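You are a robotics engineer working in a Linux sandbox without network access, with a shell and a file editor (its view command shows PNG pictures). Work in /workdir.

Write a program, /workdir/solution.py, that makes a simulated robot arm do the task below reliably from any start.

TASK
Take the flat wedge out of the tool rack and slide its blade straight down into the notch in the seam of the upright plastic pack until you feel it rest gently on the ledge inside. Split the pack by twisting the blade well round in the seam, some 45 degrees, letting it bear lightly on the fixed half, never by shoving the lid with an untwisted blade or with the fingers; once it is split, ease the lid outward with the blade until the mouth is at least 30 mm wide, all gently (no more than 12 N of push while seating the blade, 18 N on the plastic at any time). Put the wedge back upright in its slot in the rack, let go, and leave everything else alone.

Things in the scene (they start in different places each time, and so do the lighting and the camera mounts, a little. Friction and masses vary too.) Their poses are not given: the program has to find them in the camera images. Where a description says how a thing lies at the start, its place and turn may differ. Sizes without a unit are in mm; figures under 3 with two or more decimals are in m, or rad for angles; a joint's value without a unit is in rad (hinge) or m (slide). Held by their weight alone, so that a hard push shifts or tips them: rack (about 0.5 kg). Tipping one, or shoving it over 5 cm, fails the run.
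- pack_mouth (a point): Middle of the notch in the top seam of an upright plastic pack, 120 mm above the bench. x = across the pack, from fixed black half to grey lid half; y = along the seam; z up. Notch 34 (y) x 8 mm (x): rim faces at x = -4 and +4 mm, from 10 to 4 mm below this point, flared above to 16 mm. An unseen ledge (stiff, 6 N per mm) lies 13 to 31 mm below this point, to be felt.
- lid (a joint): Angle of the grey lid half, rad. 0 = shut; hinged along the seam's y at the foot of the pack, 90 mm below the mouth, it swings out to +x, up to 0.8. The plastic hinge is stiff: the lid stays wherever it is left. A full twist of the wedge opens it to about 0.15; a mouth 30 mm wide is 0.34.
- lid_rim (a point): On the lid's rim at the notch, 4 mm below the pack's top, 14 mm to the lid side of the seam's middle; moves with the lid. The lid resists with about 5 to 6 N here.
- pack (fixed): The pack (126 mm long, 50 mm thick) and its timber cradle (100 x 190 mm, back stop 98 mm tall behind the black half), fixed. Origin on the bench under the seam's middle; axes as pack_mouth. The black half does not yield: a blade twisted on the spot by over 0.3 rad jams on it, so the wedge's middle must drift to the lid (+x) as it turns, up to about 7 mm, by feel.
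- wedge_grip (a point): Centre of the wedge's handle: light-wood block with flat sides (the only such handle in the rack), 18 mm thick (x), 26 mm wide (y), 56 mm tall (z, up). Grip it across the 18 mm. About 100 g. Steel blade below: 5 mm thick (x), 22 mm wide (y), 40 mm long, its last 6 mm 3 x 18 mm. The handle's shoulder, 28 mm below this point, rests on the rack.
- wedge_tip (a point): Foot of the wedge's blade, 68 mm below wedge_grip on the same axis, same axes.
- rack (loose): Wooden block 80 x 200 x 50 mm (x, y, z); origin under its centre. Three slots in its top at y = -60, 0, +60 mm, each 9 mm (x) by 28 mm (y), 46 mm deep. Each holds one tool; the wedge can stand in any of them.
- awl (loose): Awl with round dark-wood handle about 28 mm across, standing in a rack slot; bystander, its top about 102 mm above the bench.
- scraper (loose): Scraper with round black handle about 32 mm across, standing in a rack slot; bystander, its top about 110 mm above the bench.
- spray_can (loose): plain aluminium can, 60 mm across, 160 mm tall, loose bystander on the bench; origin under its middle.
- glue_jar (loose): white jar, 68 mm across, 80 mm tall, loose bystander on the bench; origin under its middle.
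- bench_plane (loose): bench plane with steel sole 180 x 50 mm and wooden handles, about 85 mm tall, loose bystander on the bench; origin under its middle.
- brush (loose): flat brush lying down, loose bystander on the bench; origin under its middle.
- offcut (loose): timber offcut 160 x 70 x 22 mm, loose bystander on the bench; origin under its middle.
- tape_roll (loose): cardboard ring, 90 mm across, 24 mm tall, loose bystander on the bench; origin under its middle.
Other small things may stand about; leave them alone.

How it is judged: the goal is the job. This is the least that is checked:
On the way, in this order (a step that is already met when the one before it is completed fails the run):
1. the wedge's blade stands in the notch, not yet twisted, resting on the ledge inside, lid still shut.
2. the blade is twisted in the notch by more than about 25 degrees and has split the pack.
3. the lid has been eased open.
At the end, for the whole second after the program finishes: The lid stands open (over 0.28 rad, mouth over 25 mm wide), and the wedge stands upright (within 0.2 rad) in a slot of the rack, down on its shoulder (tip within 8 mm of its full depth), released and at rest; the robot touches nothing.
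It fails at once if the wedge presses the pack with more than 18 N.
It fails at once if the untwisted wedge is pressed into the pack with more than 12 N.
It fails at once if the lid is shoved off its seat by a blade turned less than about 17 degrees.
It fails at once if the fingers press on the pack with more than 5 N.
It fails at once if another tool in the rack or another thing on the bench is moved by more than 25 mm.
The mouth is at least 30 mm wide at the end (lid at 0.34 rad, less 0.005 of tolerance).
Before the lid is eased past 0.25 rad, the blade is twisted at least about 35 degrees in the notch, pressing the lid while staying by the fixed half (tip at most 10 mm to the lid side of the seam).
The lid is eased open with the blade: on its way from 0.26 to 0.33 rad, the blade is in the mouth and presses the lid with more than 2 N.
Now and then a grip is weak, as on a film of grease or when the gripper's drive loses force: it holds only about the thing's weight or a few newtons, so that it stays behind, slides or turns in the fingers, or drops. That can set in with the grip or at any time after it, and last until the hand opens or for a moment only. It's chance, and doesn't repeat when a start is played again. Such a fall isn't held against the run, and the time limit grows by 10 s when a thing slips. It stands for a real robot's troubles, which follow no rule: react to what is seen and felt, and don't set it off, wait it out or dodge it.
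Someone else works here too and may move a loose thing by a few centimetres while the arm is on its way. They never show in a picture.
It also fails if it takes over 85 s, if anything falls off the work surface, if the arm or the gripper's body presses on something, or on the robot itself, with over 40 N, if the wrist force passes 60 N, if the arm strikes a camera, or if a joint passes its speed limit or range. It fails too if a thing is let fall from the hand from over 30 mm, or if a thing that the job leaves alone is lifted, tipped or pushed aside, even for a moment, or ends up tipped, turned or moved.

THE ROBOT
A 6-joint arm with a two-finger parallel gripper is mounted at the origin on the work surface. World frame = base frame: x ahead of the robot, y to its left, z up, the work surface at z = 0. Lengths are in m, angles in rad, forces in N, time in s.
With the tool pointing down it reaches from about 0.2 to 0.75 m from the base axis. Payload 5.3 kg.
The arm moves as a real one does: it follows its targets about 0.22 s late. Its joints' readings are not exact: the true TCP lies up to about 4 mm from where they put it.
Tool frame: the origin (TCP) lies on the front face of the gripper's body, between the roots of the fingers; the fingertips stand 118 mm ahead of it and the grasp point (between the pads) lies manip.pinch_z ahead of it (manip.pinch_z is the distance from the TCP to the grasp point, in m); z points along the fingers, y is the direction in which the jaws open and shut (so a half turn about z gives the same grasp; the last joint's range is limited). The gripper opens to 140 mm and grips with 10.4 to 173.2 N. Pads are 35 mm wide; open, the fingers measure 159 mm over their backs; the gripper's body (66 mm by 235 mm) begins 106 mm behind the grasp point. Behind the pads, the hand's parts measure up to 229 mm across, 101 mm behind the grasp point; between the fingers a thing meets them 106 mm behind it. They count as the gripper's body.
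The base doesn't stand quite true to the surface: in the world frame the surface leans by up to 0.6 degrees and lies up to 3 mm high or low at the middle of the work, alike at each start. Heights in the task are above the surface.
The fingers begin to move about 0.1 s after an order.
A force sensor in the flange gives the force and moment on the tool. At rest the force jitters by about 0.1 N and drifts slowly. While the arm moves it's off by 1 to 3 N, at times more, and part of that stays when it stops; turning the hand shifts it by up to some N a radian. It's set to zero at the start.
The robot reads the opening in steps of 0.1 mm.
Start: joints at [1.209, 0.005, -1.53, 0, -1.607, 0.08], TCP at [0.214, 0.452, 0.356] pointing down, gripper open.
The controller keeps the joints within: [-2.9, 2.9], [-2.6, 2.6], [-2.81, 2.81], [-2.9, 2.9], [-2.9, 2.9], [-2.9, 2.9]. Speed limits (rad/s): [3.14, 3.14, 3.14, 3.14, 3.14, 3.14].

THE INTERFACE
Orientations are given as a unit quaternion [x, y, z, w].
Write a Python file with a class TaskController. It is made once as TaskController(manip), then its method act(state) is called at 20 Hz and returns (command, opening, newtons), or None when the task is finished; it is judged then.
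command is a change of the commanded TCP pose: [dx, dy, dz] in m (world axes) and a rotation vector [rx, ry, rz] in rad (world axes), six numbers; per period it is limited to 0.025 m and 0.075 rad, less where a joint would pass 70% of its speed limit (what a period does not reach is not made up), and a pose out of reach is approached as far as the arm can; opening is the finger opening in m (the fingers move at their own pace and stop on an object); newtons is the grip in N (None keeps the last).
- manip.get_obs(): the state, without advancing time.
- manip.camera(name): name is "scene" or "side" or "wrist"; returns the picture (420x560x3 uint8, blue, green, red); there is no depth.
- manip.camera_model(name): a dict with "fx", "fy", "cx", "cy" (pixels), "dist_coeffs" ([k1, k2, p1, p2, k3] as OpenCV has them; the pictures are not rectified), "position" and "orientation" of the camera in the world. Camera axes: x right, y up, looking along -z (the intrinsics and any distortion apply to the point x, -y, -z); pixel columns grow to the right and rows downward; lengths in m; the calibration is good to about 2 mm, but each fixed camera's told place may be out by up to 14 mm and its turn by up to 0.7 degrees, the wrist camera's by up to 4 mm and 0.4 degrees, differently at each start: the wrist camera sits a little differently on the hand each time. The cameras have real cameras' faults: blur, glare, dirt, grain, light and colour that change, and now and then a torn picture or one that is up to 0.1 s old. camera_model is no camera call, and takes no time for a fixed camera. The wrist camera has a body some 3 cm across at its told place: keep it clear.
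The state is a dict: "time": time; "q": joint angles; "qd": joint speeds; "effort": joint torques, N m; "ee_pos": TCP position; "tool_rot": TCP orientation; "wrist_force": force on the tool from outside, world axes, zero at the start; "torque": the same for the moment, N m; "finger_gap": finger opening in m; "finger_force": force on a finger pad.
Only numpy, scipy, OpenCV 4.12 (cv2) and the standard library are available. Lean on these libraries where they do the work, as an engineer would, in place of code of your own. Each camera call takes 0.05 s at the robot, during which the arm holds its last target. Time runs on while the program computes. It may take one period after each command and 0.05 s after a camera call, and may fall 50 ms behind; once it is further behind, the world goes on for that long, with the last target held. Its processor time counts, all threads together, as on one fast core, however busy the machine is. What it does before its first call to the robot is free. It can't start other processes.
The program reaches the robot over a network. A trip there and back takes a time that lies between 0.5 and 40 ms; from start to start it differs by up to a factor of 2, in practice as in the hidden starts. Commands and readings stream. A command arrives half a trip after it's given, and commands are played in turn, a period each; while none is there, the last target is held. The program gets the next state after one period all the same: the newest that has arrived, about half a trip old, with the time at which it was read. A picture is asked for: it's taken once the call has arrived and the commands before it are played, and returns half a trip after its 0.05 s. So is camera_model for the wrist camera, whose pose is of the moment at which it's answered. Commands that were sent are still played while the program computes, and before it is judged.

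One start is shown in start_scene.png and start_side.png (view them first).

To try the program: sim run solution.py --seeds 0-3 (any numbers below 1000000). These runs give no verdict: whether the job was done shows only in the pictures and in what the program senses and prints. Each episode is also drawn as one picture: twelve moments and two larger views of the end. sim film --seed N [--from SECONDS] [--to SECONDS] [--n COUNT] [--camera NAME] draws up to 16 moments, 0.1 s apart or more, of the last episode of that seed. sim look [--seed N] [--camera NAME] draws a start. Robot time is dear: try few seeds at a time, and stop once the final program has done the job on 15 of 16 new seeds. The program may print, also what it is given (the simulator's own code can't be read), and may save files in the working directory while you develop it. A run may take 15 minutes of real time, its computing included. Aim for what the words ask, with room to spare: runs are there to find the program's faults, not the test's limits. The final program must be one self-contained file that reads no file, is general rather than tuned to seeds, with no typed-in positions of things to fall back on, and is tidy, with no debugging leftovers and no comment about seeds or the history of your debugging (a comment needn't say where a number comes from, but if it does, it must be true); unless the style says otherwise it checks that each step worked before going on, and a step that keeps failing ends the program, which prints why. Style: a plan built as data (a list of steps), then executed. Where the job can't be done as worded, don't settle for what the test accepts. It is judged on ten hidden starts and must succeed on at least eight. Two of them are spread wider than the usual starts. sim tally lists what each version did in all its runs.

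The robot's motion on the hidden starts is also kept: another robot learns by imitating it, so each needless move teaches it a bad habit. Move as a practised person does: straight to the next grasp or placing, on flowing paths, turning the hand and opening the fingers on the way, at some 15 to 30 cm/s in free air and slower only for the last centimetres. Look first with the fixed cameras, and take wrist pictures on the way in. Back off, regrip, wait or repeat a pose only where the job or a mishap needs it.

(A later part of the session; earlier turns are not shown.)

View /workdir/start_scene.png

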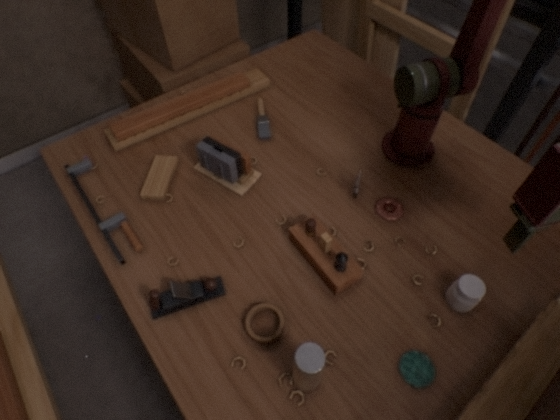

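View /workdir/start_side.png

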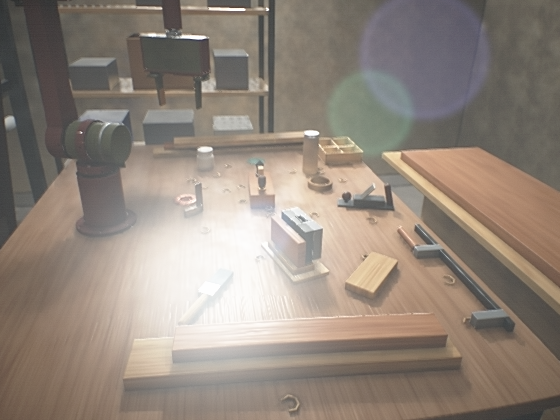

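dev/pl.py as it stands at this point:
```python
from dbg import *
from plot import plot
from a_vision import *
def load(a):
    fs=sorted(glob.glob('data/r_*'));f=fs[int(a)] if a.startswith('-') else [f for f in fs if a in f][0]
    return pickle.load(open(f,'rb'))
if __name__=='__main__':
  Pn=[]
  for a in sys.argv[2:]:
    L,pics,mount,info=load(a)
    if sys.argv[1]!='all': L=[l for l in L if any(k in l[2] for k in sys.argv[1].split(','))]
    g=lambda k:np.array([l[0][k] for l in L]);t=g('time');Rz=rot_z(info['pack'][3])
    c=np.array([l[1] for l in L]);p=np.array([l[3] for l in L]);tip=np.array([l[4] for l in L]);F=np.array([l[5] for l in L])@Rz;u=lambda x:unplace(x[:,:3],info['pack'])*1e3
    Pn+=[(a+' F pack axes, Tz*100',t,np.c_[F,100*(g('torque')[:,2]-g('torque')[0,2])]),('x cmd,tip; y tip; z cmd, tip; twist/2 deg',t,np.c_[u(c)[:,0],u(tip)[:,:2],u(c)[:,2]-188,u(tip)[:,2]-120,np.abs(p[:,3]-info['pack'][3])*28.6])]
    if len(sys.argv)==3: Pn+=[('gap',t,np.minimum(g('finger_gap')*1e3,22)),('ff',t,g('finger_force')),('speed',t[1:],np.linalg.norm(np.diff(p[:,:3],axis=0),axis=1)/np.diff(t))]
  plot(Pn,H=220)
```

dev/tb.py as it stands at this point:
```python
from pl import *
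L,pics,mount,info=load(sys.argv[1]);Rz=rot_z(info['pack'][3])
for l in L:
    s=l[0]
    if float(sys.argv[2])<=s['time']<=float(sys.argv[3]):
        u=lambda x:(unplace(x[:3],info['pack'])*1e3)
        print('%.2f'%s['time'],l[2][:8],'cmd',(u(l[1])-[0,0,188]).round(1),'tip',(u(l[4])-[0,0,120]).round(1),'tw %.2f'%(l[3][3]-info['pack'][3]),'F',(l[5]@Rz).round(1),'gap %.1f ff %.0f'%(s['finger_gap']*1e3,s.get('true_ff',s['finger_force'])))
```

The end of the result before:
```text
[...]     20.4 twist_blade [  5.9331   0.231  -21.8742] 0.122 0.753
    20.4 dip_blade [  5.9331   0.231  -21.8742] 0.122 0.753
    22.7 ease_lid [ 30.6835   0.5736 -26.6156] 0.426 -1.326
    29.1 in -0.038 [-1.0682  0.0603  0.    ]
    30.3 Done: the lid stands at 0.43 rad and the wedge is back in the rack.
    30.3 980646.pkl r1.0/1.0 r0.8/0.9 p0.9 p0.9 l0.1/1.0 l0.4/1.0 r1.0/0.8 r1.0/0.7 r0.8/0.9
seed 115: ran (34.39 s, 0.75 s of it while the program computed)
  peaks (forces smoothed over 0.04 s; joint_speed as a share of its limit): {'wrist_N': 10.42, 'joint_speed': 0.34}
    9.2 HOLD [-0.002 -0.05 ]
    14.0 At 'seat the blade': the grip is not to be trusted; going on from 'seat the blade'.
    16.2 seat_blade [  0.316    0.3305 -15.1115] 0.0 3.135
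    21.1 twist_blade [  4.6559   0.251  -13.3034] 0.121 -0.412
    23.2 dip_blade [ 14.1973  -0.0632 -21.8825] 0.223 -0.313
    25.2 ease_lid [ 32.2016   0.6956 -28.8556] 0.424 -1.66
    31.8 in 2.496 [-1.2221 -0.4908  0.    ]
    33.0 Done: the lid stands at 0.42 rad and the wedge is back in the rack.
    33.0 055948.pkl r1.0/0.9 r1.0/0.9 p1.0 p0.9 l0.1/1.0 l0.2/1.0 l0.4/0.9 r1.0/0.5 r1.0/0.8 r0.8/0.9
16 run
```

```bash
cd /workdir; python3 - <<'E'
import sys;sys.path.insert(0,'dev')
from pl import *
I=[]
for a in('587873','588342','957907','959282','055948'):
    L,pics,mount,info=load(a)
    P=[p for p in pics if p[0] not in('calibrate','survey','reach_wedge')][:8]
    print(a,[(p[0][:9],round(p[7]['time'],1),round(p[7]['finger_force'])) for p in P])
    for p in P:
        c=p[2][190:345,200:300].astype('f4');c=np.clip(c*130/c.mean(),0,255).astype('u1')
        I.append(cv2.resize(c,None,fx=2.3,fy=2.3,interpolation=cv2.INTER_CUBIC))
tile(I,8)
E
python3 dev/tb.py 587873 5.2 7 | awk 'NR%2==0'; echo; python3 dev/tb.py 588342 5.2 6.2 | awk 'NR%2==0'; echo;python3 dev/tb.py 957907 6.5 7.4 | awk 'NR%2==0'; echo; python3 dev/tb.py 959282 13.5 18 | awk 'NR%3==0'
```

View /workdir/m.png

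```text
587873 [('grip_in_r', 5.5, 70), ('draw_wedg', 6.1, 70), ('grip_in_r', 10.5, 70), ('draw_wedg', 11.1, 70), ('carry_to_', 13.8, 70), ('carry_to_', 14.8, 70), ('seat_blad', 20.3, 70), ('twist_bla', 25.6, 70)]
588342 [('grip_in_r', 5.4, 70), ('draw_wedg', 5.9, 5), ('grip_in_r', 7.5, 70), ('draw_wedg', 8.1, 70), ('carry_to_', 11.0, 70), ('carry_to_', 11.9, 70), ('seat_blad', 16.0, 70), ('twist_bla', 21.0, 70)]
957907 [('grip_in_r', 6.6, 70), ('draw_wedg', 7.2, 5), ('grip_in_r', 8.8, 70), ('draw_wedg', 9.3, 70), ('carry_to_', 11.9, 70), ('carry_to_', 13.0, 70), ('seat_blad', 17.2, 70), ('twist_bla', 22.7, 70)]
959282 [('grip_in_r', 6.6, 70), ('draw_wedg', 7.2, 70), ('carry_to_', 9.6, 70), ('carry_to_', 10.5, 70), ('seat_blad', 14.3, 70), ('regrip_on', 16.2, 69), ('seat_blad', 17.8, 69), ('twist_bla', 23.5, 70)]
055948 [('grip_in_r', 5.6, 70), ('draw_wedg', 6.1, 70), ('carry_to_', 9.2, 70), ('carry_to_', 10.3, 70), ('seat_blad', 14.0, 70), ('regrip_on', 15.7, 70), ('seat_blad', 16.2, 70), ('twist_bla', 21.1, 70)]
5.28 grip_in_ cmd [  19.1  445.3 -109.6] tip [  19.4  445.4 -108.3] tw -0.20 F [0.  0.1 0.3] gap 50.0 ff 0
5.38 grip_in_ cmd [  19.1  445.3 -109.6] tip [  19.4  445.4 -108.7] tw -0.20 F [0.1 0.1 0.8] gap 33.7 ff 0
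5.48 draw_wed cmd [  19.1  445.3 -109.5] tip [  19.4  445.7 -108.8] tw -0.20 F [ 0.3 -0.7  2.7] gap 17.7 ff 70
5.64 draw_wed cmd [  19.1  445.3 -108.3] tip [  19.4  445.7 -108.8] tw -0.20 F [ 0.3 -0.7  2.8] gap 17.7 ff 70
5.74 draw_wed cmd [  19.1  445.3 -103.8] tip [  19.4  445.7 -108.8] tw -0.20 F [ 0.2 -0.7  2.9] gap 17.7 ff 70
5.84 draw_wed cmd [ 19.1 445.3 -94.5] tip [  19.4  445.7 -108.8] tw -0.20 F [ 0.3 -0.6  2.9] gap 17.7 ff 70
5.94 draw_wed cmd [ 19.1 445.3 -80. ] tip [  19.2  445.7 -108.7] tw -0.20 F [ 0.6  0.3 -0.7] gap 17.7 ff 70
6.04 draw_wed cmd [ 19.1 445.3 -60.8] tip [ 16.2 444.5 -99.4] tw -0.20 F [ 0.9 -0.3 -2.7] gap 17.7 ff 70
6.20 draw_wed cmd [ 19.1 445.3 -38.3] tip [ 17.3 444.9 -86. ] tw -0.20 F [ 0.1 -0.1 -1.6] gap 17.7 ff 70
6.30 draw_wed cmd [ 19.1 445.3 -14.6] tip [ 18.1 445.3 -70.9] tw -0.20 F [-0.1 -0.1 -1.7] gap 17.7 ff 70
6.40 draw_wed cmd [ 19.1 445.3   7.8] tip [ 18.9 445.6 -51.7] tw -0.20 F [ 0.  -0.1 -2.2] gap 17.8 ff 39
6.50 draw_wed cmd [ 19.1 445.3  27.1] tip [ 19.4 445.8 -30.2] tw -0.20 F [ 0.  -0.  -1.5] gap 17.9 ff 6
6.60 carry_to cmd [ 19.  444.9  41.6] tip [ 19.8 445.9  -8.2] tw -0.20 F [-0.1  0.  -0.7] gap 17.8 ff 5
6.70 let_go cmd [ 19.  444.9   2.3] tip [ 20.  446.   12.2] tw -0.20 F [-0.1 -0.1  1.4] gap 2.3 ff 0
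6.80 let_go cmd [ 19.  444.9   2.3] tip [ 20.6 446.2  22.9] tw -0.20 F [ 0.4 -0.   2.3] gap 5.5 ff 0
6.90 let_go cmd [ 19.  444.9   2.3] tip [ 18.9 445.6  17.8] tw -0.20 F [-0.1 -0.   0.2] gap 30.8 ff 0
7.00 let_go cmd [ 19.  444.9   1.5] tip [ 19.  445.6  10.5] tw -0.20 F [ 0.  -0.  -0.8] gap 47.5 ff 0

5.26 grip_in_ cmd [ 105.9  492.  -110. ] tip [ 106.2  492.5 -109.2] tw -0.17 F [ 0.  -0.  -0.1] gap 19.9 ff 0
5.42 draw_wed cmd [ 105.9  492.  -109.6] tip [ 106.2  492.5 -109.3] tw -0.17 F [ 0.1 -0.1  0.7] gap 17.7 ff 70
5.52 draw_wed cmd [ 105.9  492.  -107. ] tip [ 106.2  492.5 -109.3] tw -0.17 F [ 0.1 -0.   0.1] gap 17.9 ff 9
5.62 draw_wed cmd [ 105.9  492.  -100.2] tip [ 106.1  492.5 -109.3] tw -0.17 F [0.1 0.  0.5] gap 17.9 ff 5
5.72 draw_wed cmd [105.9 492.  -88.3] tip [ 106.1  492.5 -109.3] tw -0.17 F [0.1 0.  0.3] gap 17.9 ff 5
5.82 draw_wed cmd [105.9 492.  -71.2] tip [ 104.2  492.1 -108.1] tw -0.17 F [ 0.1 -0.  -1.7] gap 17.9 ff 5
5.98 reset_in cmd [105.9 492.  -97.9] tip [103.8 492.1 -97. ] tw -0.17 F [ 0.2 -0.1 -0.3] gap 17.9 ff 5
6.08 reset_in cmd [105.9 492.  -97.9] tip [105.3 492.4 -90.7] tw -0.17 F [-0.7 -0.1 -0.2] gap 22.9 ff 0
6.18 reset_in cmd [105.9 492.  -97.9] tip [106.5 492.6 -92.3] tw -0.17 F [ 0.  -0.1  0.2] gap 44.4 ff 0

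6.58 draw_wed cmd [ 127.1 -400.7 -110. ] tip [ 127.3 -400.2 -109.3] tw 0.17 F [-0.3 -0.   1.7] gap 17.7 ff 70
6.73 draw_wed cmd [ 127.1 -400.7 -108.7] tip [ 127.3 -400.2 -109.3] tw 0.17 F [-0.3  0.   1.6] gap 17.7 ff 70
6.83 draw_wed cmd [ 127.1 -400.7 -104.2] tip [ 127.3 -400.2 -109.3] tw 0.17 F [0.1 0.1 0.6] gap 17.9 ff 6
6.93 draw_wed cmd [ 127.1 -400.7  -95. ] tip [ 127.3 -400.2 -109.3] tw 0.17 F [0.2 0.1 0.8] gap 17.9 ff 5
7.03 draw_wed cmd [ 127.1 -400.7  -80.5] tip [ 126.9 -400.2 -109.2] tw 0.17 F [ 0.7  0.  -1.5] gap 17.9 ff 5
7.13 reset_in cmd [ 127.1 -400.7  -97.4] tip [ 124.3 -400.  -102.3] tw 0.17 F [ 1.   0.2 -0.8] gap 18.1 ff 5
7.30 reset_in cmd [ 127.1 -400.7  -97.4] tip [ 126.  -400.1  -90.3] tw 0.17 F [-0.3 -0.1  4.4] gap 17.9 ff 5
7.40 reset_in cmd [ 127.1 -400.7  -97.4] tip [ 126.7 -400.1  -89.6] tw 0.17 F [-0.1 -0.1  2. ] gap 34.4 ff 0

13.61 seat_bla cmd [  0.    0.  -15.9] tip [  0.2  -0.1 -14.2] tw 0.00 F [-0.   0.  -0.1] gap 17.7 ff 70
13.76 seat_bla cmd [  0.    0.  -16.6] tip [  0.2  -0.1 -14.9] tw 0.00 F [-0.   0.  -0.1] gap 17.7 ff 70
13.91 seat_bla cmd [  0.    0.  -17.3] tip [  0.2  -0.1 -15.5] tw 0.00 F [-0.2 -0.   1.6] gap 17.7 ff 70
14.06 seat_bla cmd [  0.   0. -15.] tip [  0.3  -0.  -15.9] tw 0.00 F [-0.9 -0.2  3.7] gap 17.7 ff 70
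14.21 seat_bla cmd [  0.   0. -15.] tip [  0.3  -0.  -16. ] tw 0.00 F [-0.9 -0.1  4.2] gap 17.7 ff 70
14.42 regrip_o cmd [  0.   -0.8 -15.5] tip [  0.3  -5.5 -12.8] tw 0.00 F [-1.  -0.1  4.4] gap 17.7 ff 70
14.57 regrip_o cmd [  0.2  -3.9 -13.7] tip [  0.3  -6.  -12.9] tw 0.00 F [0.5 0.8 5.3] gap 17.7 ff 70
14.72 regrip_o cmd [  0.3  -5.5 -12.8] tip [ -0.4  -6.1 -14. ] tw 0.00 F [ 1.6 -0.1 10.6] gap 17.7 ff 70
14.87 regrip_o cmd [  0.3  -5.6 -12.8] tip [ -0.7  -6.2 -14.3] tw 0.00 F [-0.2 -1.4 12.8] gap 17.7 ff 70
15.02 regrip_o cmd [  0.3  -5.6 -12.8] tip [ -0.8  -5.9 -14.9] tw 0.00 F [ 0.  -0.6  0.9] gap 34.1 ff 0
15.17 regrip_o cmd [  0.3  -5.6 -12.8] tip [ -0.4   0.1 -17.3] tw 0.00 F [ 0.1 -0.7  1.1] gap 49.3 ff 0
15.32 regrip_o cmd [  0.3  -5.6 -12.8] tip [  0.    0.2 -16. ] tw 0.00 F [-0.  -0.5  0.1] gap 50.0 ff 0
15.47 regrip_o cmd [  0.3  -5.6 -12.8] tip [  0.2   0.5 -15.5] tw -0.00 F [-0.1 -0.5  0.7] gap 50.0 ff 0
15.62 regrip_o cmd [  0.3  -5.6 -12.8] tip [  1.5  -3.2 -14.5] tw -0.00 F [-0.1 -0.2  0.2] gap 50.0 ff 0
15.77 regrip_o cmd [  0.3  -5.6 -12.8] tip [  0.3  -4.6 -12.6] tw -0.00 F [-0.1 -0.   0.1] gap 50.0 ff 0
15.92 regrip_o cmd [  0.3  -5.6 -12.8] tip [  0.8  -4.7 -11.1] tw 0.00 F [-0.  -0.1  0.6] gap 50.0 ff 0
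16.07 regrip_o cmd [  0.3  -5.6 -12.8] tip [  0.7  -4.9 -11.6] tw 0.00 F [-0.  0.  1.] gap 33.7 ff 0
16.27 seat_bla cmd [  0.3  -5.6 -11.3] tip [  0.7  -5.  -12.1] tw 0.00 F [-0.7  0.2  2.1] gap 17.8 ff 69
16.43 seat_bla cmd [  0.3  -5.6 -11.3] tip [  0.6  -5.1 -11.9] tw 0.00 F [0.1 0.2 0.9] gap 17.8 ff 69
16.57 seat_bla cmd [  0.3  -5.6 -11.7] tip [  0.2  -5.3 -11.5] tw 0.00 F [-0.2  0.  -1. ] gap 17.8 ff 69
16.73 seat_bla cmd [  0.3  -5.6 -12.4] tip [  0.2  -5.3 -11.3] tw 0.00 F [-0.2  0.  -1. ] gap 17.8 ff 69
16.88 seat_bla cmd [  0.3  -5.6 -13.1] tip [  0.2  -5.3 -11.3] tw 0.00 F [-0.1  0.  -1. ] gap 17.8 ff 69
17.02 seat_bla cmd [  0.3  -5.6 -13.8] tip [  0.2  -5.3 -11.3] tw 0.00 F [-0.2 -0.  -1. ] gap 17.8 ff 69
17.18 seat_bla cmd [  0.3  -5.6 -14.4] tip [  0.2  -5.3 -11.3] tw 0.00 F [-0.2  0.  -1.1] gap 17.8 ff 69
17.32 seat_bla cmd [  0.3  -5.6 -15.1] tip [  0.2  -5.3 -11.3] tw 0.00 F [-0.2  0.  -1. ] gap 17.8 ff 69
17.48 seat_bla cmd [  0.3  -5.6 -15.8] tip [  1.3  -5.  -12.2] tw 0.00 F [-0.2  0.   2.4] gap 17.8 ff 69
17.62 seat_bla cmd [  0.3  -5.6 -11.8] tip [  1.3  -5.  -13.1] tw 0.00 F [-0.5  0.1  7.3] gap 17.8 ff 69
17.77 lift_off cmd [  0.3  -5.6 -11.7] tip [  1.3  -5.  -13.1] tw 0.00 F [-0.5  0.1  7.8] gap 17.8 ff 69
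17.98 lift_off cmd [  0.3  -5.6 -11.2] tip [  1.3  -5.  -13.1] tw 0.00 F [-0.5  0.1  7.6] gap 17.8 ff 69
```

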